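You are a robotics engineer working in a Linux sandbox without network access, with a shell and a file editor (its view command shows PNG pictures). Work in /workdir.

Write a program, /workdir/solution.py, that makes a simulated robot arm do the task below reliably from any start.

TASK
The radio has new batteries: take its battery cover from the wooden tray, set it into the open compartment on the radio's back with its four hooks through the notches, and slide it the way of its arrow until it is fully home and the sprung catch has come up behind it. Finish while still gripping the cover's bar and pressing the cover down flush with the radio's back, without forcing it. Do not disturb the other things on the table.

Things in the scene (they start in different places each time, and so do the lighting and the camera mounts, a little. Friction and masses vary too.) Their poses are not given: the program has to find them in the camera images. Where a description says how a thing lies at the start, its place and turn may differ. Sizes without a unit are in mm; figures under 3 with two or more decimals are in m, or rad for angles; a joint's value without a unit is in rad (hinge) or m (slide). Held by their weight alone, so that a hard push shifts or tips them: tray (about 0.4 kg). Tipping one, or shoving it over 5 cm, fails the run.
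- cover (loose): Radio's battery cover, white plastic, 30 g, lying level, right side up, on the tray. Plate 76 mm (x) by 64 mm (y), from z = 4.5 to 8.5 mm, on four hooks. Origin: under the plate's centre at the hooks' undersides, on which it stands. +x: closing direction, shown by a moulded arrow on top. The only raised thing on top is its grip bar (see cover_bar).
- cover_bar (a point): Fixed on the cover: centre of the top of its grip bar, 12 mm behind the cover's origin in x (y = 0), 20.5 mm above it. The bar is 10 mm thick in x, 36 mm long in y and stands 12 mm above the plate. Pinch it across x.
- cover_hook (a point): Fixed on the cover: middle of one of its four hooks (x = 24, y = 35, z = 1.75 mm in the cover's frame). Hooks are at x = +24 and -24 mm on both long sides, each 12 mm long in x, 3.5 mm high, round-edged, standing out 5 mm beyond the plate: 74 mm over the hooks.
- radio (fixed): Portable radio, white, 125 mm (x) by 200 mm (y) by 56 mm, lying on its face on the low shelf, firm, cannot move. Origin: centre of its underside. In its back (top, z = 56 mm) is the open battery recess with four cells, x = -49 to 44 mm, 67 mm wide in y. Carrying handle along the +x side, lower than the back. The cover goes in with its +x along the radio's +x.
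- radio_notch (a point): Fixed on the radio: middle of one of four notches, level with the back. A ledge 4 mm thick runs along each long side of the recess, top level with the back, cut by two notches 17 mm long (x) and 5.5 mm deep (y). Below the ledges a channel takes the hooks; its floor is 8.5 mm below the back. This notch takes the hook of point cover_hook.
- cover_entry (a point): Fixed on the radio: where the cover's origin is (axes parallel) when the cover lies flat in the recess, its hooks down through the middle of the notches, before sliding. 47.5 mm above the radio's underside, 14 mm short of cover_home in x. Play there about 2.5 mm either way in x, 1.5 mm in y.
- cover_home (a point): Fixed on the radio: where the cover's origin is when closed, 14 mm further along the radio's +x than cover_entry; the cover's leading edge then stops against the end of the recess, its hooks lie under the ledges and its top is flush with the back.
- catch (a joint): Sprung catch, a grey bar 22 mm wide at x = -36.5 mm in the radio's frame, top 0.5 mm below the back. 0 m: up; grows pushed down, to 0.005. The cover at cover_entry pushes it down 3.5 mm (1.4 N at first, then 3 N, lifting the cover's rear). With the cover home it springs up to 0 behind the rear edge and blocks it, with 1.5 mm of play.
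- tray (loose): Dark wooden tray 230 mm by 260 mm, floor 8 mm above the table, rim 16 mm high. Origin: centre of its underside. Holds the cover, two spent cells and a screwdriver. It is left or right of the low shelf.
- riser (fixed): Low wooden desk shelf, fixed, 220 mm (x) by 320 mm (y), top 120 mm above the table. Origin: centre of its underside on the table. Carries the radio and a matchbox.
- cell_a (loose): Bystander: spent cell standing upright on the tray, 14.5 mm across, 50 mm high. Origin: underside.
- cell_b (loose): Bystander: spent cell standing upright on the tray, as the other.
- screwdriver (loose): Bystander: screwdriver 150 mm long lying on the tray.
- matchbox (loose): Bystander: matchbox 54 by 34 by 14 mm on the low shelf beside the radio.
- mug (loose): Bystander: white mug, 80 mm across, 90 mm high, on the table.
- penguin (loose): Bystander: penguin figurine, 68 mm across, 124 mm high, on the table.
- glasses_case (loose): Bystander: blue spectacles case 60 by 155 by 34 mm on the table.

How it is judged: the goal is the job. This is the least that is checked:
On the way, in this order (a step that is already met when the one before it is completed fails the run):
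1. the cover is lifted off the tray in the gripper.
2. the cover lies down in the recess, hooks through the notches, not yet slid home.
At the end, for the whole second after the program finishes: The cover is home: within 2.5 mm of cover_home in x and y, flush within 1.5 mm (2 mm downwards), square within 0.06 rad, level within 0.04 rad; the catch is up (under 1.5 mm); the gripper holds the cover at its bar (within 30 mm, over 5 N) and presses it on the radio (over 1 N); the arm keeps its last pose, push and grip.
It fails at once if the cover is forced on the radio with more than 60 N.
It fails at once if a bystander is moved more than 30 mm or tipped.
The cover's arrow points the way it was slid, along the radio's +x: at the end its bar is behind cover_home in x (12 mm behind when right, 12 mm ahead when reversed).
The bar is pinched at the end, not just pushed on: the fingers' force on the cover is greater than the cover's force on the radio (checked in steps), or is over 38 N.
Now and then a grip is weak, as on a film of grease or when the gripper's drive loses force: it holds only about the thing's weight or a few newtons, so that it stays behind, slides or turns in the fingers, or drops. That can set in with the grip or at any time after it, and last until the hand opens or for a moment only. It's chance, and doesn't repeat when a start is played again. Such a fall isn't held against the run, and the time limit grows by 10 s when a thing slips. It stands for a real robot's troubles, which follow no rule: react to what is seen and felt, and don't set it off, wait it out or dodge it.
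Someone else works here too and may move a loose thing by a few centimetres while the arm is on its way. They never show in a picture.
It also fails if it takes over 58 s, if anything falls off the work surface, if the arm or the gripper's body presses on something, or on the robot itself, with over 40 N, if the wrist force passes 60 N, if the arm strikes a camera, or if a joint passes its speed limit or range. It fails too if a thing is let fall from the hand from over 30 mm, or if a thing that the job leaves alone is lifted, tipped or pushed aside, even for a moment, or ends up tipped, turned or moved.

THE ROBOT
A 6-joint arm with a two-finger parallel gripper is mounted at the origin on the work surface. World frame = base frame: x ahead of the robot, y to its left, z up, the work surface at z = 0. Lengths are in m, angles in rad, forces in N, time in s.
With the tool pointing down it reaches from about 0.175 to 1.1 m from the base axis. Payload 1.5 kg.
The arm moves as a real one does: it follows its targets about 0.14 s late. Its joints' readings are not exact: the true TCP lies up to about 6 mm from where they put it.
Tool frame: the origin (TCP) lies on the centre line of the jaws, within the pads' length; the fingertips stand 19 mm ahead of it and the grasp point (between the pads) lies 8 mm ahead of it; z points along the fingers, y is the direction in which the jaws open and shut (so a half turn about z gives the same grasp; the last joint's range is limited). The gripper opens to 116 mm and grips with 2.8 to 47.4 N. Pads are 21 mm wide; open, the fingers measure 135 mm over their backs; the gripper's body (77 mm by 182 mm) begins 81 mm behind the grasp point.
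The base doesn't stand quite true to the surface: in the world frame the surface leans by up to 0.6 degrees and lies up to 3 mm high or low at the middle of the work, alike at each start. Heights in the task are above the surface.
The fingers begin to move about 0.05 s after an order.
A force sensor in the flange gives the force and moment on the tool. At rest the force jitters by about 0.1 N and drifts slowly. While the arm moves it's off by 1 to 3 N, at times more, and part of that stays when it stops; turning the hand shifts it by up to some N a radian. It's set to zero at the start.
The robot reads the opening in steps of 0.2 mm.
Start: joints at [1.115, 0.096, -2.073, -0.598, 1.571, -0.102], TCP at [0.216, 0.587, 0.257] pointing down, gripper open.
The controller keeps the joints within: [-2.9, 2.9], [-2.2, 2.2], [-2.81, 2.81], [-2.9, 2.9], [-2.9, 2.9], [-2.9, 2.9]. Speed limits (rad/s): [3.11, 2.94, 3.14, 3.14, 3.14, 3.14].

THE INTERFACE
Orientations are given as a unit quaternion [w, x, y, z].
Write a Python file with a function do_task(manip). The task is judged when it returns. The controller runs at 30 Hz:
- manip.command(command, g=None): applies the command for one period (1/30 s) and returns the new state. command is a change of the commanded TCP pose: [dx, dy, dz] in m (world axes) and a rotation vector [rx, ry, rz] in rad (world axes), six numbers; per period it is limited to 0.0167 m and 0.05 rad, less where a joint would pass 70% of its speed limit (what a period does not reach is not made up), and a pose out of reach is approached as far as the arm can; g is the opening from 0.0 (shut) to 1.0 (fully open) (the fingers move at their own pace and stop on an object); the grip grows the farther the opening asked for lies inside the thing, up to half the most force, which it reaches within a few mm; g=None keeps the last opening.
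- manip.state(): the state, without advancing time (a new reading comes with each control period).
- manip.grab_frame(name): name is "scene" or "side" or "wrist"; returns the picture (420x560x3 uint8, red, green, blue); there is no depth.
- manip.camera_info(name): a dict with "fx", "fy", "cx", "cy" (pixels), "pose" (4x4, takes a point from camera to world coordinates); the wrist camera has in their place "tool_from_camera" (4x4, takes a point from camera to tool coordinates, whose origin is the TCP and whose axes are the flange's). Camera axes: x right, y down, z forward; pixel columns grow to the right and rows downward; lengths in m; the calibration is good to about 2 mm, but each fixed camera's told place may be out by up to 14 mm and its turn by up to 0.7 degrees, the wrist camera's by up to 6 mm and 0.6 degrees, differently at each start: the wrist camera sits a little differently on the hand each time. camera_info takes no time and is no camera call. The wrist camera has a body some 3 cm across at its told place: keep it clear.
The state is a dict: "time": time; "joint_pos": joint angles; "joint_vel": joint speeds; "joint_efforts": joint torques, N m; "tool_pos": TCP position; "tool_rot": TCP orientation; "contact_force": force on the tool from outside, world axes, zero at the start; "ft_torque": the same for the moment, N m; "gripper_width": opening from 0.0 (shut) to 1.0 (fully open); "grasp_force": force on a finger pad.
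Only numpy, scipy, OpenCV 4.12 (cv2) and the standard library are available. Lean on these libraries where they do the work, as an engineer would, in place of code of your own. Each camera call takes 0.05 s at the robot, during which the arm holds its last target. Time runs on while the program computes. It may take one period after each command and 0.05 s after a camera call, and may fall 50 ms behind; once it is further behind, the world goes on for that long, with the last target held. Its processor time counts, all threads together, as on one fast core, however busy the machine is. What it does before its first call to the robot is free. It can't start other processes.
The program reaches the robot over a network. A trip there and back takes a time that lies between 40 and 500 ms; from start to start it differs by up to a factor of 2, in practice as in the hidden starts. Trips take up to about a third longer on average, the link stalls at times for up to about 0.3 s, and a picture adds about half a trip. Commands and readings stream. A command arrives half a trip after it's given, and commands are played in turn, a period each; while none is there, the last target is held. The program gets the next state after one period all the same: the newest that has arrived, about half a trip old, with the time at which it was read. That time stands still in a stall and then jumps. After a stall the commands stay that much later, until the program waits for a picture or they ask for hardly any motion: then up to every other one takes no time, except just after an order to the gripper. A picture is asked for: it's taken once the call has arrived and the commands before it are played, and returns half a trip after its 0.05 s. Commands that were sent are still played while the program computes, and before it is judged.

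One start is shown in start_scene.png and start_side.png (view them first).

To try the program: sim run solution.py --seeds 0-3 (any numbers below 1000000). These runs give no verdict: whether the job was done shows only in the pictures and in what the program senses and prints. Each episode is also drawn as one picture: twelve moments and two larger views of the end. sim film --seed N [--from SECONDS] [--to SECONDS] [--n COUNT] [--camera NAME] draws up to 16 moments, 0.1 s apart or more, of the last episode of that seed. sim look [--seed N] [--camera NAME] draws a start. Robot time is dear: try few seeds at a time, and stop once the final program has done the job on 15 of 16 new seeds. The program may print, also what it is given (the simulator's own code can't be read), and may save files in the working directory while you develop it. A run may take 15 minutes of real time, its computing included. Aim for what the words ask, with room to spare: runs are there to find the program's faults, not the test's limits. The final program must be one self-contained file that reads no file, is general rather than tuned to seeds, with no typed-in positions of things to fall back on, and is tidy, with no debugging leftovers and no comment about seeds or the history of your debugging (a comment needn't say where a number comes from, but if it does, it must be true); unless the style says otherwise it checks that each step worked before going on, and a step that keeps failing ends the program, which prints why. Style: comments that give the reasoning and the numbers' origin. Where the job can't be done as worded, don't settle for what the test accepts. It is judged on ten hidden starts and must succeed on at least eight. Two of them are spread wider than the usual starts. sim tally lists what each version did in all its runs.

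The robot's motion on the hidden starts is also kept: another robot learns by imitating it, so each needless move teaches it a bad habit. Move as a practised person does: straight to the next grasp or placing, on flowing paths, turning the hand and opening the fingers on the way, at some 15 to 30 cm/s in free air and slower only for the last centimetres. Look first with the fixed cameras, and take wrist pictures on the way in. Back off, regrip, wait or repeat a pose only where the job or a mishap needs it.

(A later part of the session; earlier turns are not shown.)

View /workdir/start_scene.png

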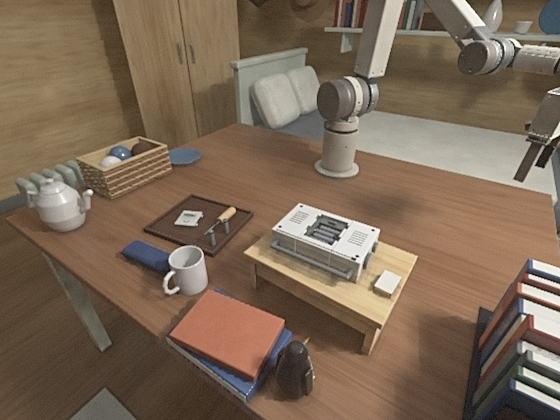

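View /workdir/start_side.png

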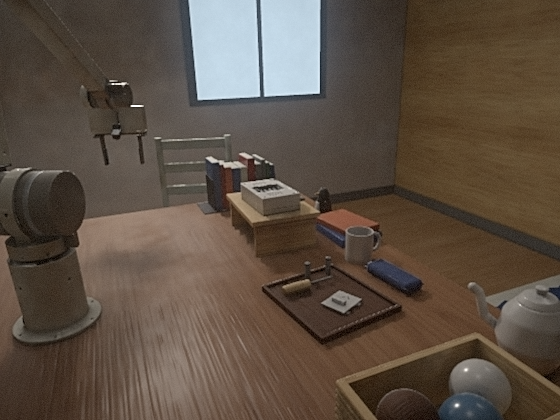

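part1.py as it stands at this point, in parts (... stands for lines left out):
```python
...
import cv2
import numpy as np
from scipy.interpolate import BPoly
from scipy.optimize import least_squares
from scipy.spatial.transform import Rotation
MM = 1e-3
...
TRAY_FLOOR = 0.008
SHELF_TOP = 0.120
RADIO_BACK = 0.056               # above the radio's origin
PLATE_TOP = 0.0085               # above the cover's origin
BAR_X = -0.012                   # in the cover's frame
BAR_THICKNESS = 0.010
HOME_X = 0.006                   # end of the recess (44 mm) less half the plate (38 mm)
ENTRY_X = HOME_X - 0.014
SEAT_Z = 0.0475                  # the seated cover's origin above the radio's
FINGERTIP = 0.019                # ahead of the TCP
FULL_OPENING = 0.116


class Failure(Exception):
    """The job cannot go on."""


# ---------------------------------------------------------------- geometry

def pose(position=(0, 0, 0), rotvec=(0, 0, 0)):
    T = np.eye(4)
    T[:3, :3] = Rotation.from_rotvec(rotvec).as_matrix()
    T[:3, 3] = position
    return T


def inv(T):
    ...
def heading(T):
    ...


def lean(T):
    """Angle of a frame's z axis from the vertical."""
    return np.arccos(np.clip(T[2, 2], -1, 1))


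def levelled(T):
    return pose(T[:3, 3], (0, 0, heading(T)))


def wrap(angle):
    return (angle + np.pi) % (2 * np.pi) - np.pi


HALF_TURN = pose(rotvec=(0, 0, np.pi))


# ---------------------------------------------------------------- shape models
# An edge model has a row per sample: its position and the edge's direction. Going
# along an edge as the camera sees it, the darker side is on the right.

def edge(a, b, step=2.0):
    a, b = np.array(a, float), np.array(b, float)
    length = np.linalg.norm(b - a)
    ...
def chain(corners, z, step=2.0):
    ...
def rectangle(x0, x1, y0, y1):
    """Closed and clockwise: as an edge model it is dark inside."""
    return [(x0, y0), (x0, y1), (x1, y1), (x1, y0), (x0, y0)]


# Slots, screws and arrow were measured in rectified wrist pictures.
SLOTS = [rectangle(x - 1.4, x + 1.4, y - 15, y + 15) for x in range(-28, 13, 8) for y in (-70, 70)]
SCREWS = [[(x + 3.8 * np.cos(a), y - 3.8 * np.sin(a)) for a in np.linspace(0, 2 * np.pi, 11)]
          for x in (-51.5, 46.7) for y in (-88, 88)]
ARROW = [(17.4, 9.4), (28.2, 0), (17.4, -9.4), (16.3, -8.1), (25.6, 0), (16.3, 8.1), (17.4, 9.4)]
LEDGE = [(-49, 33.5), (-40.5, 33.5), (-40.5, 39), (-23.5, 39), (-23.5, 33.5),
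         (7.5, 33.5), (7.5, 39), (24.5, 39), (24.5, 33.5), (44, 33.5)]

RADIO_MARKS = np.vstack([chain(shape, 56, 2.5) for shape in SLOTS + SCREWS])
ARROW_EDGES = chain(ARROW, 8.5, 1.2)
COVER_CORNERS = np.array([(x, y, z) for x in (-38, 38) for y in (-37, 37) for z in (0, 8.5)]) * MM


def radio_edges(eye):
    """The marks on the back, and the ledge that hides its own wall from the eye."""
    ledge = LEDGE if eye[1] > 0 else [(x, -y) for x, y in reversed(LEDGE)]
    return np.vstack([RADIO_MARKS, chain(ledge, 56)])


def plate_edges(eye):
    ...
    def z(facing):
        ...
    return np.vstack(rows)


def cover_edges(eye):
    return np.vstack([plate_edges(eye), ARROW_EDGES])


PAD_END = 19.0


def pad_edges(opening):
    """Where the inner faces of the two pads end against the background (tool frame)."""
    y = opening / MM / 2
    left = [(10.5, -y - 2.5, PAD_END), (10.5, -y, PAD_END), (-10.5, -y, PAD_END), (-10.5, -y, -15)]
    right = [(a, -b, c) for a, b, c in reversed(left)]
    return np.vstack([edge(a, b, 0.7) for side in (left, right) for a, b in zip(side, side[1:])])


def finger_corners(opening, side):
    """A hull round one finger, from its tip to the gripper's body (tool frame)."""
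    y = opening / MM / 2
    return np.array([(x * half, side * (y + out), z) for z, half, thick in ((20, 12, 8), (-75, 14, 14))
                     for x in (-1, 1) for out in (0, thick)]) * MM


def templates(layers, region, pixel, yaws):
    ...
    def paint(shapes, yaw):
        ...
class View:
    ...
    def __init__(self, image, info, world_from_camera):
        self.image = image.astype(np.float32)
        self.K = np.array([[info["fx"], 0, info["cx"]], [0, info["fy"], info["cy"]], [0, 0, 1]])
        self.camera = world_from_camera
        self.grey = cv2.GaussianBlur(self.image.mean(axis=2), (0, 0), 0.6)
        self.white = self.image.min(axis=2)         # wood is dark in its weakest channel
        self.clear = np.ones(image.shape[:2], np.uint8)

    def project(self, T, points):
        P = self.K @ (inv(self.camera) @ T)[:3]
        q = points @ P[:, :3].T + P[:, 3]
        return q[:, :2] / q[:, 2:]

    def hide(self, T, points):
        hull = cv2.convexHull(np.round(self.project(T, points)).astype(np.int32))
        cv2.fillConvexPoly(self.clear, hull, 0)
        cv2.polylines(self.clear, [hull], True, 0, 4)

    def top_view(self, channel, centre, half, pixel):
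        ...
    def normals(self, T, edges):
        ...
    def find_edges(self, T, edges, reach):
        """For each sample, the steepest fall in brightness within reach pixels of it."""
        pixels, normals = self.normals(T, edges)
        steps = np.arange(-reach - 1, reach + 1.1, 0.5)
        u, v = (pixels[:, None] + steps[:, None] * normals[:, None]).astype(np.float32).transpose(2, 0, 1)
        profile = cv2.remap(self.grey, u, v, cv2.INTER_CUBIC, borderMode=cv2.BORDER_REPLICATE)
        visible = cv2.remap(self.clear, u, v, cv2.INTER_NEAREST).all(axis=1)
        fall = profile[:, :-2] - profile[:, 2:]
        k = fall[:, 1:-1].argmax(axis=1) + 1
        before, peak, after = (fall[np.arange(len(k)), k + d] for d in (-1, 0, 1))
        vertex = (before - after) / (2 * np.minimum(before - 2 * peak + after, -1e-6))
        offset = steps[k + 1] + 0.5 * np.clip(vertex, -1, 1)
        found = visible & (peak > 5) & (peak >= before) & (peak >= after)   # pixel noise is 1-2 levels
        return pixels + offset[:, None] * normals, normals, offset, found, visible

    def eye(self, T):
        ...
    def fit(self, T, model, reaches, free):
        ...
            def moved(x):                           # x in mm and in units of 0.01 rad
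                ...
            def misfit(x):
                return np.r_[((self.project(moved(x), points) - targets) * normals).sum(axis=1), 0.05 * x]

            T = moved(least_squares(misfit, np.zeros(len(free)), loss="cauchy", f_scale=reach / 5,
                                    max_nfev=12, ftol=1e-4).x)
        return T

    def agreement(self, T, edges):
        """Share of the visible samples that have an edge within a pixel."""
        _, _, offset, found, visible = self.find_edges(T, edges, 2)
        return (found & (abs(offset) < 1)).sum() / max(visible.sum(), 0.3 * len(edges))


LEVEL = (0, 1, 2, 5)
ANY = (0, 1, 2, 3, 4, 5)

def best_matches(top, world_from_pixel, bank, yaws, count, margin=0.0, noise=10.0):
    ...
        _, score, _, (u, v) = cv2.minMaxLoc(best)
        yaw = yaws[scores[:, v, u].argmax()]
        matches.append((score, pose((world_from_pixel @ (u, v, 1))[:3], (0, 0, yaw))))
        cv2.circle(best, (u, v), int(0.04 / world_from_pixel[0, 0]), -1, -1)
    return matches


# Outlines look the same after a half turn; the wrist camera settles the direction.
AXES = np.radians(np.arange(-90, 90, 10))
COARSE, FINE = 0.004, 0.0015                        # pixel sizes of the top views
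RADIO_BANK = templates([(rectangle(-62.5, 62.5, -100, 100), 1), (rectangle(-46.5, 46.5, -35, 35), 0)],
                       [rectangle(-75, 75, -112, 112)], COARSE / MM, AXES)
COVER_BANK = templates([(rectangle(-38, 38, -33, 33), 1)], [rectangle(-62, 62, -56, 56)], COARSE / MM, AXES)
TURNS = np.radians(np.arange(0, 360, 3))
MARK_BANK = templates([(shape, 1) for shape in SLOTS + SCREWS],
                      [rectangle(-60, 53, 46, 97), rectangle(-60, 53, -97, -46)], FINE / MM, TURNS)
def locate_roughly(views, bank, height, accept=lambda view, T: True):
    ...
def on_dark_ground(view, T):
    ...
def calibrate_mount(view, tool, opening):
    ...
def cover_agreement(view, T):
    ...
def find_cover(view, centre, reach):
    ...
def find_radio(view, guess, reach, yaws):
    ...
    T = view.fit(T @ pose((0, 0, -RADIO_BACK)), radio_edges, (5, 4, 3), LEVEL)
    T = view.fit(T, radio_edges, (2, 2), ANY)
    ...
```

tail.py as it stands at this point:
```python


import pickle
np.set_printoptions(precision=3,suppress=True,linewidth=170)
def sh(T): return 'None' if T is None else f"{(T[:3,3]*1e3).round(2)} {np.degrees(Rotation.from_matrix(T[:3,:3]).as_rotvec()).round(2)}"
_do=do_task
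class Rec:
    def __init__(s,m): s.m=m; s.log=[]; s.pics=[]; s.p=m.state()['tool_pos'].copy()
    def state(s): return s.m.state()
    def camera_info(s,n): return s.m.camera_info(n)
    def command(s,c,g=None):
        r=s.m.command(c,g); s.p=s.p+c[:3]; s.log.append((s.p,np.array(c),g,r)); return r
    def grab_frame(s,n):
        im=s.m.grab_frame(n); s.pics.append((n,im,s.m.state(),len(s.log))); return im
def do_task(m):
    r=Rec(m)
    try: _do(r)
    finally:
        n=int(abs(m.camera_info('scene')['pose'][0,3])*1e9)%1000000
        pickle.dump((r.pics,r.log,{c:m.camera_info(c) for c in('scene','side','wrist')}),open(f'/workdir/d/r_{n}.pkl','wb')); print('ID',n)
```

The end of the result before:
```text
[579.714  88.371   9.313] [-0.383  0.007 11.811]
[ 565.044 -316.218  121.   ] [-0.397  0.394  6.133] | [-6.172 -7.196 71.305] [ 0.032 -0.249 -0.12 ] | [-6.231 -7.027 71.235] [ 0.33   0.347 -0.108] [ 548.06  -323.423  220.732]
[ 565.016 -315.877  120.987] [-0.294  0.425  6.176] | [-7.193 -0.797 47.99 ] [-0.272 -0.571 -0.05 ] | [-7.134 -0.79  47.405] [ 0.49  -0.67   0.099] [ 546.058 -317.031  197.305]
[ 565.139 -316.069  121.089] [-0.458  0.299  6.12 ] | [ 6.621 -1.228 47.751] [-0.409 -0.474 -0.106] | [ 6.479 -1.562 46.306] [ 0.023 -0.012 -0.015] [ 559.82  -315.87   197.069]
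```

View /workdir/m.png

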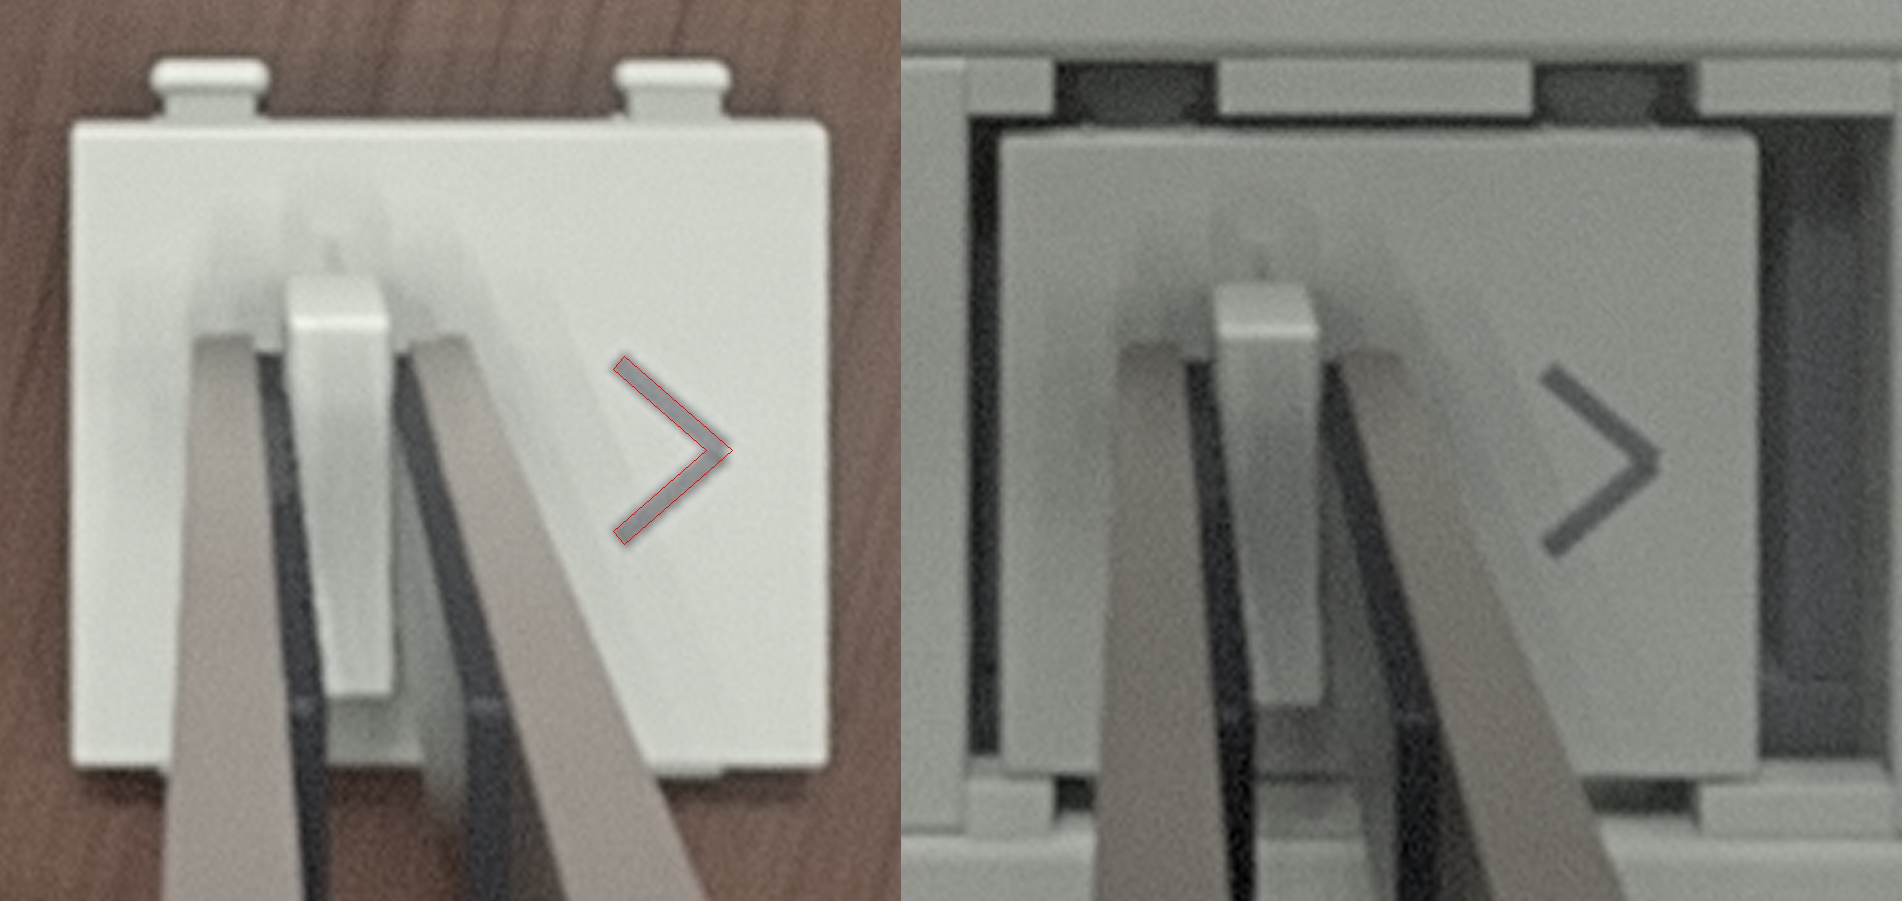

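```bash
cd /workdir; python3 - <<'E'
s=open('part1.py').read()
def rep(a,b):
    global s
    assert s.count(a)==1,(a,s.count(a)); s=s.replace(a,b)
rep("ARROW = [(17.4, 9.4), (28.2, 0), (17.4, -9.4), (16.3, -8.1), (25.6, 0), (16.3, 8.1), (17.4, 9.4)]",
    "ARROW = [(17.5, 9.5), (28.5, 0), (17.5, -9.5), (16.2, -8), (25.3, 0), (16.2, 8), (17.5, 9.5)]")
rep("RADIO_MARKS = np.vstack([chain(shape, 56, 2.5) for shape in SLOTS + SCREWS])",
"""SLOT_EDGES = np.vstack([chain(shape, 56, 2.5) for shape in SLOTS])
SCREW_EDGES = np.vstack([chain(shape, 56) for shape in SCREWS])""")
rep("np.vstack([RADIO_MARKS, chain(ledge, 56)])","np.vstack([SLOT_EDGES, SCREW_EDGES, chain(ledge, 56)])")
rep('''class Failure(Exception):
    """The job cannot go on."""
''','''class Failure(Exception):
    """The job cannot go on."""


class Slipped(Exception):
    """The cover has left the fingers."""
''')
rep('''def levelled(T):
    return pose(T[:3, 3], (0, 0, heading(T)))
''','''def levelled(T):
    """T set level if it is nearly so: the small plate shows its lean only to a degree or two."""
    return pose(T[:3, 3], (0, 0, heading(T))) if lean(T) < np.radians(3.5) else T


def raised(T, height):
    return pose((0, 0, height)) @ T


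def distance(A, B):
    """Horizontal distance between two poses."""
    return np.linalg.norm(A[:2, 3] - B[:2, 3])
''')
rep('''PAD_END = 19.0


''','')
rep('''    y = opening / MM / 2
    left = [(10.5, -y - 2.5, PAD_END), (10.5, -y, PAD_END), (-10.5, -y, PAD_END), (-10.5, -y, -15)]''','''    y, tip = opening / MM / 2, FINGERTIP / MM
    left = [(10.5, -y, tip), (-10.5, -y, tip), (-10.5, -y, -15)]''')
i=s.index("# Outlines look the same")
s=s[:i]+'''# Outlines look the same after a half turn; the arrow and the screws settle the direction.
AXES = np.radians(np.arange(-90, 90, 10))
TURNS = np.radians(np.arange(0, 360, 3))
RADIO_PIXEL, COVER_PIXEL, MARK_PIXEL = 0.006, 0.004, 0.0015
RADIO_BANK = templates([(rectangle(-62.5, 62.5, -100, 100), 1), (rectangle(-46.5, 46.5, -35, 35), 0)],
                       [rectangle(-75, 75, -112, 112)], RADIO_PIXEL / MM, AXES)
COVER_BANK = templates([(rectangle(-38, 38, -33, 33), 1)], [rectangle(-62, 62, -56, 56)],
                       COVER_PIXEL / MM, AXES)
MARK_BANK = templates([(shape, 1) for shape in SLOTS + SCREWS],
                      [rectangle(-60, 53, 46, 97), rectangle(-60, 53, -97, -46)], MARK_PIXEL / MM, TURNS)
ARROW_BANK = templates([(ARROW, 1)], [rectangle(10, 34, -16, 16)], MARK_PIXEL / MM, TURNS[::3])


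# ---------------------------------------------------------------- finding the parts

def locate_roughly(views, bank, pixel, height, accept=lambda view, T: True):
    """The fixed cameras' best match at a height over the table, as the pose of that top face.

    A match that the other camera confirms wins over a lone one, but one camera is
    enough: the shelf or a bystander may block the other. None if nothing is alike.
    """
    found = []
    for view in views:
        top, grid = view.top_view(view.white, (0.55, 0, height), (0.40, 0.62), pixel)
        found.append([m for m in best_matches(top, grid, bank, AXES, 5) if accept(view, m[1])])
    options = found[0] + found[1]
    for score_a, A in found[0]:
        for score_b, B in found[1]:
            if distance(A, B) < 0.07:               # each may be some 3 cm out
                T = (A if score_a > score_b else B).copy()
                T[:3, 3] = (A[:3, 3] + B[:3, 3]) / 2
                options.append((max(score_a, score_b) + 0.2 * min(score_a, score_b), T))
    score, T = max(options, key=lambda m: m[0], default=(0, None))
    return T if score > 0.6 else None


def locate_radio(views):
    T = locate_roughly(views, RADIO_BANK, RADIO_PIXEL, SHELF_TOP + RADIO_BACK)
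    if T is None:
        raise Failure("the fixed cameras do not show the radio")
    return raised(T, -RADIO_BACK)


def locate_cover(views, radio):
    def plausible(view, T):
        # Glare has no darker ground about it, and the matchbox is beside the radio.
        red, _ = view.top_view(view.image[..., 0], T[:3, 3], (0.07, 0.07), 0.005)
        return np.median(red) < 0.9 * np.percentile(red[9:20, 9:20], 70) and distance(T, radio) > 0.22

    T = locate_roughly(views, COVER_BANK, COVER_PIXEL, TRAY_FLOOR + PLATE_TOP, plausible)
    if T is None:
        raise Failure("the fixed cameras do not show the cover")
    return raised(T, -PLATE_TOP)


def calibrate_mount(view, tool, opening):
    """The wrist camera's mount, corrected so that it sees the pads where they are."""
    edges = pad_edges(opening)
    pixels, normals = view.normals(tool, edges)
    view.grey = cv2.GaussianBlur(view.image[..., 0], (0, 0), 0.6)       # wood is brightest in red
    # 6 mm and 0.6 degrees shift the pads by some 20 pixels: find that shift first.
    shifts = np.mgrid[-26:27, -26:27].reshape(2, -1).T
    bright, dark = (view.sample(view.grey, pixels + d * normals + shifts[:, None]) for d in (-4, 4))
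    shift = shifts[(bright - dark).sum(axis=1).argmax()]
    depth = (inv(view.camera) @ tool @ (0, 0, FINGERTIP, 1))[2]
    seen = pose(view.camera[:3, :2] @ shift * depth / view.K[0, 0]) @ tool
    seen = view.fit(seen, lambda eye: edges, (7, 4, 2), LEVEL)
    if view.agreement(seen, edges) < 0.5:
        raise Failure("the wrist camera does not show the finger pads")
    return inv(seen) @ view.camera


def cover_agreement(view, T):
    """Both must fit: the outline fixes the distance, the arrow the side and the direction."""
    return min(view.agreement(T, plate_edges(view.eye(T))), view.agreement(T, ARROW_EDGES))


def refine_cover(view, T):
    """The cover's pose from a guess good to a few mm, or None."""
    T = view.fit(T, plate_edges, (10, 5, 3), LEVEL)
    T = view.fit(T, cover_edges, (3, 2), ANY)
    return T if cover_agreement(view, T) > 0.6 else None


def find_cover(view, centre, reach):
    """The cover's pose, by its outline, within reach of centre (a guess at its origin), or None."""
    top, grid = view.top_view(view.white, np.add(centre, (0, 0, PLATE_TOP)), (reach + 0.06,) * 2, COVER_PIXEL)
    for _, T in best_matches(top, grid, COVER_BANK, AXES, 3):
        T = view.fit(raised(T, -PLATE_TOP), plate_edges, (12, 6, 3), LEVEL)
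        T = max((T, T @ HALF_TURN), key=lambda T: view.agreement(T, ARROW_EDGES))
        T = view.fit(T, cover_edges, (3, 2, 2), ANY)
        if cover_agreement(view, T) > 0.6:
            return T
    return None


def find_cover_by_arrow(view, centre, reach):
    """As find_cover, for a cover that leans or that hardly shows against the white radio."""
    top, grid = view.top_view(view.marks(), np.add(centre, (0, 0, PLATE_TOP)), (reach + 0.04,) * 2, MARK_PIXEL)
    best, best_score = None, 0.4
    for score, T in best_matches(top, grid, ARROW_BANK, TURNS[::3], 2, noise=3.0):
        if score < 0.5:
            break
        T = view.fit(raised(T, -PLATE_TOP), lambda eye: ARROW_EDGES, (3, 2), (0, 1, 5))
        # Try it nearer, farther and leaning, always with its arrow where that is seen.
        at_arrow = pose((0.022, 0, PLATE_TOP))
        sight = view.eye(T @ at_arrow)
        sight /= np.linalg.norm(sight)
        guesses = [T @ at_arrow @ pose(d * sight, (roll, pitch, 0)) @ inv(at_arrow)
                   for d in (-0.008, 0, 0.008) for roll in (-0.3, -0.15, 0, 0.15, 0.3) for pitch in (-0.15, 0, 0.15)]
        guesses.sort(key=lambda G: -view.agreement(G, plate_edges(view.eye(G)), 3))
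        for guess in guesses[:3]:
            fitted = view.fit(guess, cover_edges, (6, 3, 2), ANY)
            agreement = cover_agreement(view, fitted)
            if agreement > best_score:
                best, best_score = fitted, agreement
    return best


def refine_radio(view, T):
    """The radio's pose from a guess good to less than half the slots' pitch, or None."""
    T = view.fit(T, radio_edges, (5, 4, 3), LEVEL)
    T = view.fit(T, radio_edges, (2, 2), ANY)
    # The slots also fit when shifted or turned round; the screws do not.
    return T if min(view.agreement(T, SLOT_EDGES), view.agreement(T, SCREW_EDGES)) > 0.6 else None


def find_radio(view, guess):
    """The radio's pose within 6 cm and 12 degrees of guess or of guess turned round, or None."""
    margin = 0.11                                   # half the template
    top, grid = view.top_view(view.marks(), guess[:3, 3] + (0, 0, RADIO_BACK), (0.06 + margin,) * 2, MARK_PIXEL)
    for yaw in (heading(guess), heading(guess) + np.pi):
        picks = (round(yaw / TURNS[1]) + np.arange(-4, 5)) % len(TURNS)
        for _, T in best_matches(top, grid, [MARK_BANK[i] for i in picks], TURNS[picks], 2, margin):
            T = refine_radio(view, raised(T, -RADIO_BACK))
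            if T is not None:
                return T
    return None
'''
rep('''    def hide(self, T, points):''','''    @staticmethod
    def sample(channel, pixels, interpolation=cv2.INTER_CUBIC):
        return cv2.remap(channel, pixels.astype(np.float32), None, interpolation)

    def marks(self):
        """Small dark marks, by how much darker they are than their ground."""
        ground = cv2.morphologyEx(self.white, cv2.MORPH_CLOSE, np.ones((23, 23), np.uint8))
        marks = cv2.GaussianBlur((ground - self.white) * self.clear, (0, 0), 1.0)
        return cv2.copyMakeBorder(marks[2:-2, 2:-2], 2, 2, 2, 2, cv2.BORDER_CONSTANT)

    def hide(self, T, points):''')
rep('''        u, v = (pixels[:, None] + steps[:, None] * normals[:, None]).astype(np.float32).transpose(2, 0, 1)
        profile = cv2.remap(self.grey, u, v, cv2.INTER_CUBIC, borderMode=cv2.BORDER_REPLICATE)
        visible = cv2.remap(self.clear, u, v, cv2.INTER_NEAREST).all(axis=1)
''','''        across = pixels[:, None] + steps[:, None] * normals[:, None]
        profile = self.sample(self.grey, across)
        visible = self.sample(self.clear, across, cv2.INTER_NEAREST).all(axis=1)
''')
rep('''        self.clear = np.ones(image.shape[:2], np.uint8)
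''','''        self.clear = np.zeros(image.shape[:2], np.uint8)
        self.clear[3:-3, 3:-3] = 1
''')
rep('''        marks = cv2.GaussianBlur((ground - self.white) * self.clear, (0, 0), 1.0)
        return cv2.copyMakeBorder(marks[2:-2, 2:-2], 2, 2, 2, 2, cv2.BORDER_CONSTANT)
''','''        return cv2.GaussianBlur((ground - self.white) * self.clear, (0, 0), 1.0)
''')
rep('''    def agreement(self, T, edges):
        """Share of the visible samples that have an edge within a pixel."""
        _, _, offset, found, visible = self.find_edges(T, edges, 2)
        return (found & (abs(offset) < 1)).sum()''','''    def agreement(self, T, edges, within=1.2):
        """Share of the visible samples with an edge within so many pixels; low if few are visible."""
        _, _, offset, found, visible = self.find_edges(T, edges, np.ceil(within))
        return (found & (abs(offset) < within)).sum()''')
open('part1.py','w').write(s)
E
cat > part2.py <<'E'


# ---------------------------------------------------------------- the arm
# The hand is steered in coordinates (x, y, z, yaw, lean about x, lean about y). Yaw is the
# direction of the jaws and is not wrapped: it takes the way round that the last joint has.

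PERIOD = 1 / 30
DOWN = pose(rotvec=np.array([1, 1, 0]) * np.pi / np.sqrt(2))    # fingers down, jaws along x
CRUISE_SPEED = 0.28
CRUISE_HEIGHT = 0.29             # of the TCP; the held cover then clears the radio by 8 cm
TURN_SPEED = 1.2                 # rad/s, under the limit of 0.05 rad a period
BUMP = 18.0                      # N; well above the sensor's error in motion
FIRM_GRIP = 12.0                 # N; a sound grip reads about 25


def to_pose(coords):
    return pose(coords[:3], (coords[4], coords[5], 0)) @ pose(rotvec=(0, 0, coords[3])) @ DOWN


def wrist_angle(position, yaw):
    """The last joint's angle. The start pose shows the TCP 64 mm beside the arm's plane."""
    base = np.arctan2(position[1], position[0]) - np.arcsin(0.064 / np.hypot(*position[:2]))
    return base - np.pi / 2 - yaw


def to_coords(T):
    tilt = Rotation.align_vectors([T[:3, 2]], [(0, 0, -1)])[0].as_rotvec()
    yaw = heading(pose(rotvec=-tilt) @ T @ inv(DOWN))
    wrist = wrist_angle(T[:3, 3], yaw)
    return np.r_[T[:3, 3], yaw + wrist - wrap(wrist), tilt[:2]]


def wrist_turn(T):
    coords = to_coords(T)
    return abs(wrist_angle(coords[:3], coords[3]))


def tool_pose(state):
    return pose(state["tool_pos"], Rotation.from_quat(np.roll(state["tool_rot"], -1)).as_rotvec())


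class Arm:
    def __init__(self, manip):
        self.manip = manip
        self.state = manip.state()
        self.target = to_coords(self.tool)
        self.last_step = np.zeros(6)
        self.sag = np.zeros(6)                      # target less reading, at rest
        self.force_zero = np.zeros(3)
        self.stale = 0                              # periods without a new reading
        self.picture_times = []
        self.holding = False
        self.wrist_info = manip.camera_info("wrist")
        self.mount = self.wrist_info["tool_from_camera"]

    @property
    def tool(self):
        return tool_pose(self.state)

    @property
    def opening(self):
        return self.state["gripper_width"] * FULL_OPENING

    @property
    def force(self):
        return self.state["contact_force"] - self.force_zero

    @property
    def firm(self):
        return self.state["grasp_force"] > FIRM_GRIP

    @property
    def delay(self):
        """From a command to feeling its effect: the arm's lag, a period and a network trip.

        A picture takes 0.05 s and a trip and a half.
        """
        return 0.14 + PERIOD + max(np.median(self.picture_times) - 0.05, 0.06) / 1.5

    def step(self, change, opening=None):
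        """Changes the target for one period."""
        target, before = self.target + change, self.state["time"]
        turn = Rotation.from_matrix((to_pose(target) @ inv(to_pose(self.target)))[:3, :3])
        self.state = self.manip.command(np.r_[change[:3], turn.as_rotvec()],
                                        None if opening is None else opening / FULL_OPENING)
        self.target, self.last_step = target, change
        self.stale = self.stale + 1 if self.state["time"] == before else 0
        if self.holding and self.opening < BAR_THICKNESS / 2:
            self.holding = False
            raise Slipped

    def hold(self, seconds, opening=None):
        for _ in range(round(seconds / PERIOD)):
            self.step(np.zeros(6), opening)

    def brake(self, opening=None):
        change = self.last_step
        for share in np.linspace(1, 0, 8)[1:]:
            self.step(share * change, opening)

    def move(self, goal, speed, via=(), opening=None):
        """Follows a Bezier curve to goal at an even speed with soft ends; False on a bump."""
        start, end = self.target, to_coords(goal) + self.sag
        if wrist_turn(goal) > 2.88:
            raise Failure("the last joint cannot turn far enough")
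        curve = BPoly(np.array([start[:3], *via, end[:3]])[:, None], [0, 1])(np.linspace(0, 1, 100))
        arc = np.r_[0, np.cumsum(np.linalg.norm(np.diff(curve, axis=0), axis=1))]
        # The eased turn below peaks at 1.5 times its mean rate.
        seconds = max(arc[-1] / speed, 1.5 * np.linalg.norm(end[3:] - start[3:]) / TURN_SPEED, PERIOD)
        rate = np.convolve(np.ones(int(np.ceil(seconds / PERIOD))), np.hanning(14)[1:-1])
        for share in np.cumsum(rate) / rate.sum():
            position = [np.interp(share * arc[-1], arc, axis) for axis in curve.T]
            turn = start[3:] + share * share * (3 - 2 * share) * (end[3:] - start[3:])
            self.step(np.r_[position, turn] - self.target, opening)
            if np.linalg.norm(self.force) > BUMP and self.force @ self.last_step[:3] < 0:
                return False
        return True

    def go(self, goal, speed, via=(), opening=None):
        """A move through what should be free air."""
        if not self.move(goal, speed, via, opening):
            raise Failure("the hand ran into something")

    def travel(self, goal, opening=None):
        """Arcs over the things on the table: a low end of the path is left or met from straight above."""
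        a, b = self.target[:3], goal[:3, 3]
        top = max(a[2], b[2])
        crest = max(top, min(CRUISE_HEIGHT, top + np.linalg.norm((b - a)[:2])))
        via = [np.r_[p[:2] + 0.3 * np.clip(1 - (crest - p[2]) / 0.1, 0, 1) * (q - p)[:2], crest]
               for p, q in ((a, b), (b, a))]
        self.go(goal, CRUISE_SPEED, via, opening)

    def grab(self, camera):
        before = self.state["time"]
        image = self.manip.grab_frame(camera)
        self.state = self.manip.state()
        self.picture_times.append(self.state["time"] - before)
        return image

    def fixed_views(self):
        infos = {name: self.manip.camera_info(name) for name in ("scene", "side")}
        return [View(self.grab(name), info, info["pose"]) for name, info in infos.items()]

    def look(self, settle=False):
        """A wrist picture with the fingers masked, and the tool's pose in it.

        With settle the arm first catches up with its target, for the exact measurements.
        """
        if settle:
            self.hold(0.23)
        earlier = self.state
        image = self.grab("wrist")
        # Measured on pictures taken in motion: they show the arm 0.07 s before the next reading.
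        back = min(0.07 / max(self.state["time"] - earlier["time"], PERIOD), 1)
        tool = self.tool
        tool[:3, 3] += back * (earlier["tool_pos"] - self.state["tool_pos"])
        if settle:
            self.sag = self.target - to_coords(self.tool)
            self.force_zero = self.state["contact_force"]
        view = View(image, self.wrist_info, tool @ self.mount)
        for side in (1, -1):
            view.hide(tool, finger_corners(self.opening, side))
        return view, tool

    def calibrate(self):
        view = View(self.grab("wrist"), self.wrist_info, self.tool @ self.mount)
        self.mount = calibrate_mount(view, self.tool, self.opening)

    def close(self):
        """Shuts the fingers; True once they pinch something as thick as the bar, firmly."""
        for _ in range(round((0.5 + 2 * self.delay) / PERIOD)):
            self.step(np.zeros(6), 0.0)
            if self.firm and abs(self.opening - BAR_THICKNESS) < 0.002:
                return True
        return False

    def regrip(self):
        """Takes a fresh grip on the bar where it is; the cover must be resting on something."""
        print("weak grip: gripping afresh")
        for _ in range(3):
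            self.hold(0.2 + self.delay, APPROACH_OPENING)
            if self.close():
                return
        raise Failure("the gripper does not hold the bar firmly")


# ---------------------------------------------------------------- picking the cover up

APPROACH_OPENING = 0.032         # 11 mm clear of the bar on either side
# The fingertips go down to the plate: that is the longest grip, and the press does not
# then hang on the pads' friction.
GRIPS = [pose((BAR_X, 0, PLATE_TOP + FINGERTIP + 0.0003), (0, 0, turn)) @ DOWN for turn in (0, np.pi)]
ENTRY = pose((ENTRY_X, 0, SEAT_Z))
HOME = pose((HOME_X, 0, SEAT_Z))
FAR_LOOK = 0.15                  # over the grip: the fingers hide little of a cover some cm out of place
NEAR_LOOK = 0.025                # the fingertips are then 13 mm over the bar


def choose_grip(arm, cover, radio, wrist_limit):
    """Of the two grips, the one with less turning, unless the last joint nears its end."""
    def cost(grip):
        excess = max(wrist_turn(cover @ grip), wrist_turn(radio @ ENTRY @ grip)) - wrist_limit
        return abs(to_coords(cover @ grip)[3] - arm.target[3]) + 100 * max(excess, 0)
    return min(GRIPS, key=cost)


def see_cover(view, guess):
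    for search in (lambda: refine_cover(view, guess),
                   lambda: find_cover(view, guess[:3, 3], 0.10),
                   lambda: find_cover_by_arrow(view, guess[:3, 3], 0.06)):
        cover = search()
        if cover is not None:
            return cover
    return None


def approach(arm, cover, radio):
    """Comes down to just over the bar, following the cover if it has been moved."""
    for _ in range(6):
        near = arm.target[2] - cover[2, 3] < 0.07
        view, tool = arm.look(settle=near)
        seen = see_cover(view, cover)
        if seen is None:
            # Rise, and draw the fingers back out of the line of sight.
            print("the cover is not in sight: looking from higher up")
            vantage = tool @ pose((-0.03, 0, 0))
            vantage[2, 3] = max(vantage[2, 3] + 0.04, cover[2, 3] + FAR_LOOK)
            arm.go(vantage, 0.2, [np.r_[arm.target[:2], vantage[2, 3]]])
            continue
        cover = levelled(seen)
        if lean(cover) > 0.45:
            raise Failure("the cover stands too steeply to be gripped")
        grasp = cover @ choose_grip(arm, cover, radio, 2.85)
        hover = grasp @ pose((0, 0, -NEAR_LOOK))
        if near and distance(hover, tool) < 0.006 and abs(to_coords(grasp)[3] - arm.target[3]) < 0.1:
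            return cover, grasp
        # Line up first, then come straight down, clear of the standing cells.
        arm.go(hover, 0.2, [np.r_[hover[:2, 3], max(arm.target[2], hover[2, 3])]], APPROACH_OPENING)
    raise Failure("the wrist camera does not show the cover")


def pick(arm, cover, radio):
    """Grips the bar; returns the cover's pose in the tool frame."""
    for _ in range(3):
        cover, grasp = approach(arm, cover, radio)
        # Beside the shelf the gripper's body may touch it, so there it feels its way down.
        cramped = cover[2, 3] < SHELF_TOP / 2 and distance(cover, radio) < 0.28
        if arm.move(grasp, 0.008 if cramped else 0.06, [(grasp @ (0, 0, -NEAR_LOOK / 2, 1))[:3]]):
            if not arm.close() and abs(arm.opening - BAR_THICKNESS) < 0.002:
                arm.regrip()
            view, tool = arm.look()
            seen = refine_cover(view, cover) if cover[2, 3] < SHELF_TOP + RADIO_BACK / 2 else \
                view.fit(cover, cover_edges, (5, 3, 2), (0, 1, 5))
            # The bar is 36 mm long and the pads 21 mm wide.
            if arm.firm and seen is not None and distance(seen @ GRIPS[0], tool) < 0.007:
                arm.holding = True
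                return inv(tool) @ levelled(seen)
        print("the grip missed the bar: trying again")
        arm.go(grasp @ pose((0, 0, -NEAR_LOOK)), 0.1, opening=APPROACH_OPENING)
    raise Failure("the bar could not be gripped")


def recover(arm, radio):
    """Finds the cover after it has slipped; leaves the hand where it can see it."""
    print("the cover slipped out of the fingers")
    arm.brake(APPROACH_OPENING)
    arm.hold(0.3)                                   # it may still be falling
    for _ in range(2):
        view, tool = arm.look()
        for height in (TRAY_FLOOR / 2, SHELF_TOP, SHELF_TOP + RADIO_BACK - PLATE_TOP / 2):
            if height > tool[2, 3] or height > TRAY_FLOOR and distance(tool, radio) > 0.35:
                continue
            for find, reach in ((find_cover, 0.2), (find_cover_by_arrow, 0.12)):
                cover = find(view, np.r_[tool[:2, 3], height], reach)
                if cover is not None:
                    if distance(cover, tool) > 0.04 or tool[2, 3] - cover[2, 3] > 0.2:
                        move_over(arm, levelled(cover), radio)
                    return cover
        vantage = tool @ pose((-0.04, 0, 0))
        vantage[2, 3] = max(tool[2, 3] + 0.05, 0.2)
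        arm.go(vantage, 0.2, [np.r_[arm.target[:2], vantage[2, 3]]])
    cover = locate_cover(arm.fixed_views(), radio)
    move_over(arm, cover, radio)
    return cover


def move_over(arm, cover, radio):
    # The limit is tighter than in approach, so that a better view does not change the choice.
    grasp = cover @ choose_grip(arm, cover, radio, 2.65)
    arm.travel(raised(grasp, FAR_LOOK if cover[2, 3] < SHELF_TOP / 2 else FAR_LOOK / 2), APPROACH_OPENING)


# ---------------------------------------------------------------- fitting the cover

RADIO_LOOK = 0.07                # over the seat: the screws are in view even 3 cm out of place
HOVER = 0.014                    # over the seat: the hooks are 5.5 mm above the radio's back
# In contact the arm gives only 1 mm for 10 to 20 N, and it goes on for its delay before a
# touch is felt. So it moves no more than 2 mm in that time where something may be in the
# way, and 0.5 mm where it is about to meet a stop.
BLIND_TRAVEL, CREEP_TRAVEL = 0.002, 0.0005
SEATED = 5.0                     # N; the catch alone pushes back with 3 N
PRESS = 7.0                      # N; holds the hooks on the channel's floor against the catch
END_STOP = 6.0                   # N over the sliding friction


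def check_hold(view, tool, held):
    """The cover's pose in the tool frame, measured anew if the arrow shows that it has shifted."""
    cover = tool @ held
    arrow = view.fit(cover, lambda eye: ARROW_EDGES, (3, 2), (0, 1))
    if distance(arrow, cover) < 0.0007 and view.agreement(arrow, ARROW_EDGES) > 0.6:
        return held
    print("the cover has shifted in the fingers")
    seen = find_cover_by_arrow(view, cover[:3, 3], 0.03)
    return None if seen is None else inv(tool) @ levelled(seen)


def line_up(arm, radio, held):
    """Brings the hooks to just over the notches; returns the radio's pose and the hold."""
    for _ in range(6):
        near = (arm.tool @ held)[2, 3] - (radio @ ENTRY)[2, 3] < 0.045
        view, tool = arm.look(settle=near)
        checked = check_hold(view, tool, held)
        held = held if checked is None else checked
        view.hide(tool @ held, COVER_CORNERS)
        seen = refine_radio(view, radio) if near else None
        seen = find_radio(view, radio) if seen is None else seen
        if seen is None:
            print("the radio is not in sight: looking from higher up")
            arm.go(raised(tool, 0.05), 0.2)
            continue
        # Level about the seat, not about the radio's origin, which lies well below what is seen.
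        radio = levelled(seen @ ENTRY) @ inv(ENTRY)
        hover = raised(radio @ ENTRY @ inv(held), HOVER)
        error = to_coords(hover) - to_coords(tool)
        if near and checked is not None and np.linalg.norm(error[:2]) < 0.003 and abs(error[3:]).max() < 0.03:
            return radio, held
        if checked is None:                         # its outline shows best over the dark recess
            hover = raised(hover, 0.012)
        arm.go(hover, 0.15, [np.r_[hover[:2, 3], max(arm.target[2], hover[2, 3])]])
    raise Failure("the cover could not be lined up with the recess")


def feel_speed(arm, remaining):
    """Speed towards a stop expected after remaining; nil while the link gives no readings."""
    if arm.stale > 1:
        return 0.0
    return np.clip(remaining / 0.25, CREEP_TRAVEL / arm.delay, BLIND_TRAVEL / arm.delay)


def steer(arm, goal):
    """Sideways velocity that keeps the hand on its line, yet yields to the recess's walls."""
    velocity = 0.8 * (goal[:2, 3] - arm.tool[:2, 3]) + 0.1 * MM * arm.force[:2]
    return np.clip(velocity, -0.002, 0.002)


def press_speed(arm):
    """Vertical velocity that regulates the press; the gain is low for the stiff arm and the delay."""
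    return np.clip(0.03 * MM / arm.delay * (arm.force[2] - PRESS), -0.002, 0.004)


def seat(arm, goal):
    """Lowers the cover until it bears; True if that is at the floor of the channels."""
    end = to_coords(goal) + arm.sag
    misalignment = (end - arm.target) * (1, 1, 0, 1, 1, 1)
    for share in np.hanning(12)[1:-1] / np.hanning(12).sum():   # line up while over the back
        arm.step(share * (misalignment - (0, 0, max(arm.target[2] - end[2] - 0.010, 0), 0, 0, 0)))
    while arm.force[2] < SEATED:
        remaining = arm.target[2] - end[2]
        if remaining < -0.012:                      # more than the bar can slide in the fingers
            raise Failure("the cover finds no floor in the recess")
        arm.step(np.r_[steer(arm, goal), -feel_speed(arm, remaining + 0.0008), 0, 0, 0] * PERIOD)
    return arm.tool[2, 3] - goal[2, 3] < 0.002


def slide(arm, goal, forward):
    """Slides the pressed cover on until it is stopped; True if that is at goal."""
    # Joint friction has left the target deep in the floor, and will let go once the joints move.
    relief = max(arm.tool[2, 3] - 0.0008 - arm.target[2], 0)
    friction, side = [], np.cross((0, 0, 1), forward)
    for tick in range(round(12 / PERIOD)):
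        if not arm.firm:
            arm.regrip()
        short = (goal[:3, 3] - arm.tool[:3, 3]) @ forward
        resistance = -arm.force @ forward
        # Until enough has been felt, allow for a friction coefficient of 1.
        if resistance > END_STOP + (np.median(friction[-25:]) if len(friction) > 10 else PRESS):
            return short < 0.0015
        if short < -0.003:
            break
        friction.append(resistance)
        speed = feel_speed(arm, (goal[:3, 3] + arm.sag[:3] - arm.target[:3]) @ forward)
        velocity = speed * min(tick / 5, 1) * forward + (steer(arm, goal) @ side[:2]) * side
        velocity[2] = relief / (6 * PERIOD) if tick < 6 else press_speed(arm)
        arm.step(np.r_[velocity, 0, 0, 0] * PERIOD)
    raise Failure("the cover meets no end stop")


def keep_pressing(arm):
    """Makes sure of the grip and of the press that the arm is left with."""
    for _ in range(round(4 / PERIOD)):
        if not arm.firm:
            arm.regrip()
        if arm.force[2] > SEATED:
            return
        arm.step(np.r_[0, 0, -feel_speed(arm, 0), 0, 0, 0] * PERIOD)
    raise Failure("the cover does not bear on the radio")


def is_home(arm, radio):
    """True if the cover is seen within the catch's play of home, so that the catch is free."""
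    view, _ = arm.look()
    cover = view.fit(radio @ HOME, cover_edges, (5, 3, 2), (0, 1, 5))
    arrow_seen = view.agreement(cover, ARROW_EDGES) > 0.5
    view.hide(cover, COVER_CORNERS)
    radio = view.fit(radio, radio_edges, (3, 2), (0, 1, 5))
    x, y, _ = (inv(radio @ HOME) @ cover)[:3, 3]
    return arrow_seen and abs(x) < 0.0012 and abs(y) < 0.0022


def install(arm, radio, held):
    """Seats the cover and slides it home, backing out and looking again if it catches."""
    for _ in range(4):
        radio, held = line_up(arm, radio, held)
        entry, home = radio @ ENTRY @ inv(held), radio @ HOME @ inv(held)
        if seat(arm, entry):
            for _ in range(2):
                if slide(arm, home, radio[:3, 0]):
                    keep_pressing(arm)
                    if is_home(arm, radio):
                        keep_pressing(arm)
                        return
                print("the cover stopped short of home")
                if (arm.tool @ held)[:3, 3] @ radio[:3, 0] - (radio @ HOME)[:3, 3] @ radio[:3, 0] > -0.003:
                    continue                        # the catch may be up: the only way is on
                break
            else:
                raise Failure("the cover does not go fully home")
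            entry[2, 3] = arm.tool[2, 3]
            arm.go(entry, 0.01)                     # the hooks come out only at the notches
        else:
            print("the cover caught on the rim of the recess")
        arm.go(raised(entry, HOVER), 0.03)
    raise Failure("the cover does not go in")


# ---------------------------------------------------------------- the job

def fit_cover(arm):
    views = arm.fixed_views()
    arm.calibrate()
    radio = locate_radio(views)
    cover = locate_cover(views, radio)
    move_over(arm, cover, radio)
    for _ in range(4):
        held = pick(arm, cover, radio)
        try:
            arm.travel(raised(radio @ ENTRY @ inv(held), RADIO_LOOK))
            install(arm, radio, held)
            return
        except Slipped:
            cover = recover(arm, radio)
    raise Failure("the cover keeps slipping out of the fingers")


def do_task(manip):
    try:
        fit_cover(Arm(manip))
        print("the cover is home")
    except Failure as reason:
        print(f"stopped: {reason}")
E
cat > tail.py <<'E'


import pickle,sys
np.set_printoptions(precision=2,suppress=True,linewidth=170)
def sh(T): return 'None' if T is None else f"{(T[:3,3]*1e3).round(2)} {np.degrees(Rotation.from_matrix(T[:3,:3]).as_rotvec()).round(2)}"
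_do=do_task; _R=[None]; _A=[None]
def _trace(name,fmt):
    f=globals()[name]
    def g(*a,**k):
        n=len(_R[0].log); r=f(*a,**k); L=_R[0].log[n:]
        if isinstance(a[0],Arm): _A[0]=a[0]
        F=max([np.linalg.norm(l[3]['contact_force']) for l in L],default=0)
        print(f"  [{_R[0].m.state()['time']:.1f}] {name} maxF {F:.0f}",fmt(a,r)); return r
    globals()[name]=g
_trace('see_cover',lambda a,r:sh(r)+(f" ag {cover_agreement(a[0],r):.2f} moved {distance(r,a[1])*1e3:.1f}" if r is not None else ''))
_trace('pick',lambda a,r:f"off {(r@GRIPS[0])[:3,3]*1e3} F {a[0].force} grip {a[0].state['grasp_force']:.0f} q6 {a[0].state['joint_pos'][5]:.2f} delay {a[0].delay:.2f}")
_trace('line_up',lambda a,r:sh(r[0])+f" coarse err {distance(a[1],r[0])*1e3:.0f} res {(inv(r[0]@ENTRY)@a[0].tool@r[1])[:3,3]*1e3}")
_trace('seat',lambda a,r:f"{r} {(a[0].tool-a[1])[:3,3]*1e3} F {a[0].force}")
_trace('slide',lambda a,r:f"{r} {(a[0].tool-a[1])[:3,3]*1e3} F {a[0].force}")
_trace('is_home',lambda a,r:f"{r} F {a[0].force} grip {a[0].state['grasp_force']:.0f}")
_trace('recover',lambda a,r:sh(r))
class Rec:
    def __init__(s,m): s.m=m; s.log=[]; s.pics=[]; s.p=m.state()['tool_pos'].copy()
    def state(s): return s.m.state()
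    def camera_info(s,n): return s.m.camera_info(n)
    def command(s,c,g=None):
        r=s.m.command(c,g); s.p=s.p+c[:3]; s.log.append((s.p,np.array(c),g,r)); return r
    def grab_frame(s,n):
        im=s.m.grab_frame(n); s.pics.append((n,im,s.m.state(),len(s.log))); return im
def do_task(m):
    r=_R[0]=Rec(m)
    try:
        _do(r)
        for _ in range(20): r.command(np.zeros(6))
        print('  after',_A[0] and r.state()['contact_force']-_A[0].force_zero)
    finally:
        n=int(abs(m.camera_info('scene')['pose'][0,3])*1e9)%1000000
        pickle.dump((r.pics,r.log,{c:m.camera_info(c) for c in('scene','side','wrist')}),open(f'/workdir/d/r_{n}.pkl','wb')); print('ID',n)
E
cat part1.py part2.py > solution.py; cat solution.py tail.py > dev.py; sim run dev.py --seeds 0-3
```

```text
seed 0: ran (31.86 s, 1.05 s of it while the program computed)
  peaks (forces smoothed over 0.04 s; joint_speed as a share of its limit): {'wrist_N': 43.01, 'joint_speed': 0.3}
  printed:
      [4.7] see_cover maxF 0 [ 450.99 -165.9    15.23] [  0.31  -0.06 -22.1 ] ag 1.00 moved 16.5
      [6.2] see_cover maxF 0 [ 450.92 -166.95   10.4 ] [  1.23   1.38 -21.83] ag 1.00 moved 1.0
    the grip missed the bar: trying again
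      [8.9] see_cover maxF 0 [ 457.25 -170.94   10.25] [  1.24   1.24 -21.81] ag 0.99 moved 7.5
      [9.8] see_cover maxF 0 [ 457.19 -170.82   10.25] [  1.14   1.17 -21.82] ag 0.99 moved 0.1
      [11.2] pick maxF 7 off [ 0.24 -0.36 -0.44] F [0.03 0.39 0.13] grip 24 q6 -1.68 delay 0.28
    the cover has shifted in the fingers
      [15.4] line_up maxF 3 [466.32 285.84 123.33] [ 0.    0.   -3.47] coarse err 25 res [ 0.99 -1.22 15.16]
      [17.7] seat maxF 6 True [ 0.2   0.19 -0.31] F [-1.22 -0.97  5.02]
    stopped: the cover meets no end stop
      after [-38.4    3.7   19.33]
    ID 42091
seed 1: ran (26.96 s, 0.61 s of it while the program computed)
  peaks (forces smoothed over 0.04 s; joint_speed as a share of its limit): {'wrist_N': 50.01, 'joint_speed': 0.28}
  printed:
      [4.0] see_cover maxF 0 [580.53  89.54  13.09] [-0.52 -0.43 12.2 ] ag 1.00 moved 9.6
      [5.5] see_cover maxF 0 [580.26  88.29   9.83] [-0.47  0.2  12.  ] ag 1.00 moved 1.3
      [6.9] pick maxF 9 off [-1.76  0.03  0.4 ] F [-0.    0.6   5.66] grip 25 q6 -1.74 delay 0.28
      [10.7] line_up maxF 3 [ 565.3  -315.72  120.9 ] [0.   0.   6.17] coarse err 9 res [ 0.2   0.78 14.91]
      [12.9] seat maxF 6 True [ 0.07 -0.22  0.84] F [-1.16  1.27  5.33]
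    stopped: the cover meets no end stop
      after [-45.79  -2.48  19.  ]
    ID 613174
seed 2: ran (29.41 s, 0.79 s of it while the program computed)
  peaks (forces smoothed over 0.04 s; joint_speed as a share of its limit): {'wrist_N': 27.32, 'joint_speed': 0.25}
  printed:
      [5.4] see_cover maxF 0 [ 470.69 -347.78   15.34] [  1.69   0.45 -18.44] ag 1.00 moved 20.5
      [7.0] see_cover maxF 0 [ 469.28 -350.38   10.6 ] [  1.12   0.57 -18.72] ag 1.00 moved 3.0
    the grip missed the bar: trying again
      [9.8] see_cover maxF 0 [ 476.82 -353.62   10.52] [  0.89   0.52 -18.27] ag 1.00 moved 8.2
      [10.8] see_cover maxF 0 [ 477.02 -353.13   10.71] [  1.09   0.47 -18.2 ] ag 1.00 moved 0.5
      [12.3] pick maxF 8 off [-2.35 -0.28  0.85] F [-0.13 -0.31  0.37] grip 24 q6 -2.01 delay 0.32
      [16.9] line_up maxF 1 [442.89 223.07 122.33] [  0.     0.   -10.77] coarse err 17 res [ 2.47 -0.15 14.84]
      [19.4] seat maxF 5 True [0.06 0.81 0.74] F [-0.84 -0.81  5.27]
      [25.7] slide maxF 20 True [ 0.3  -0.16  0.43] F [-8.84 -0.25 14.43]
      [26.0] is_home maxF 0 False F [-11.72   0.25  16.26] grip 24
    the cover stopped short of home
      [27.0] slide maxF 27 True [ 0.39 -0.15  0.36] F [-18.01  -0.15  20.59]
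      [27.3] is_home maxF 0 False F [-17.95   1.18  19.61] grip 24
    the cover stopped short of home
    stopped: the cover does not go fully home
      after [-18.18   1.09  19.81]
    ID 924173
seed 3: ran (26.46 s, 0.93 s of it while the program computed)
  peaks (forces smoothed over 0.04 s; joint_speed as a share of its limit): {'wrist_N': 26.98, 'joint_speed': 0.34}
  printed:
      [3.4] see_cover maxF 0 [418.43 245.16  15.46] [  1.66   0.76 -36.61] ag 1.00 moved 15.2
      [4.8] see_cover maxF 0 [418.44 243.02  10.59] [  1.86   0.84 -36.17] ag 0.97 moved 2.1
      [6.4] pick maxF 4 off [-0.05 -0.27 -0.62] F [0.   0.42 1.11] grip 24 q6 -0.52 delay 0.30
    the cover has shifted in the fingers
      [11.9] line_up maxF 2 [ 408.63 -321.46  122.18] [ 0.    0.   -0.15] coarse err 6 res [-0.27  0.39 12.61]
      [14.3] seat maxF 5 True [ 0.14 -0.06 -0.44] F [-0.96  1.29  5.26]
    stopped: the cover meets no end stop
      after [-21.52  -0.55  12.84]
    ID 541327
seed 0 drawn, picture: /workdir/pics/film_25_0.png
seed 1 drawn, picture: /workdir/pics/film_25_1.png
seed 2 drawn, picture: /workdir/pics/film_25_2.png
seed 3 drawn, picture: /workdir/pics/film_25_3.png
4 run
```

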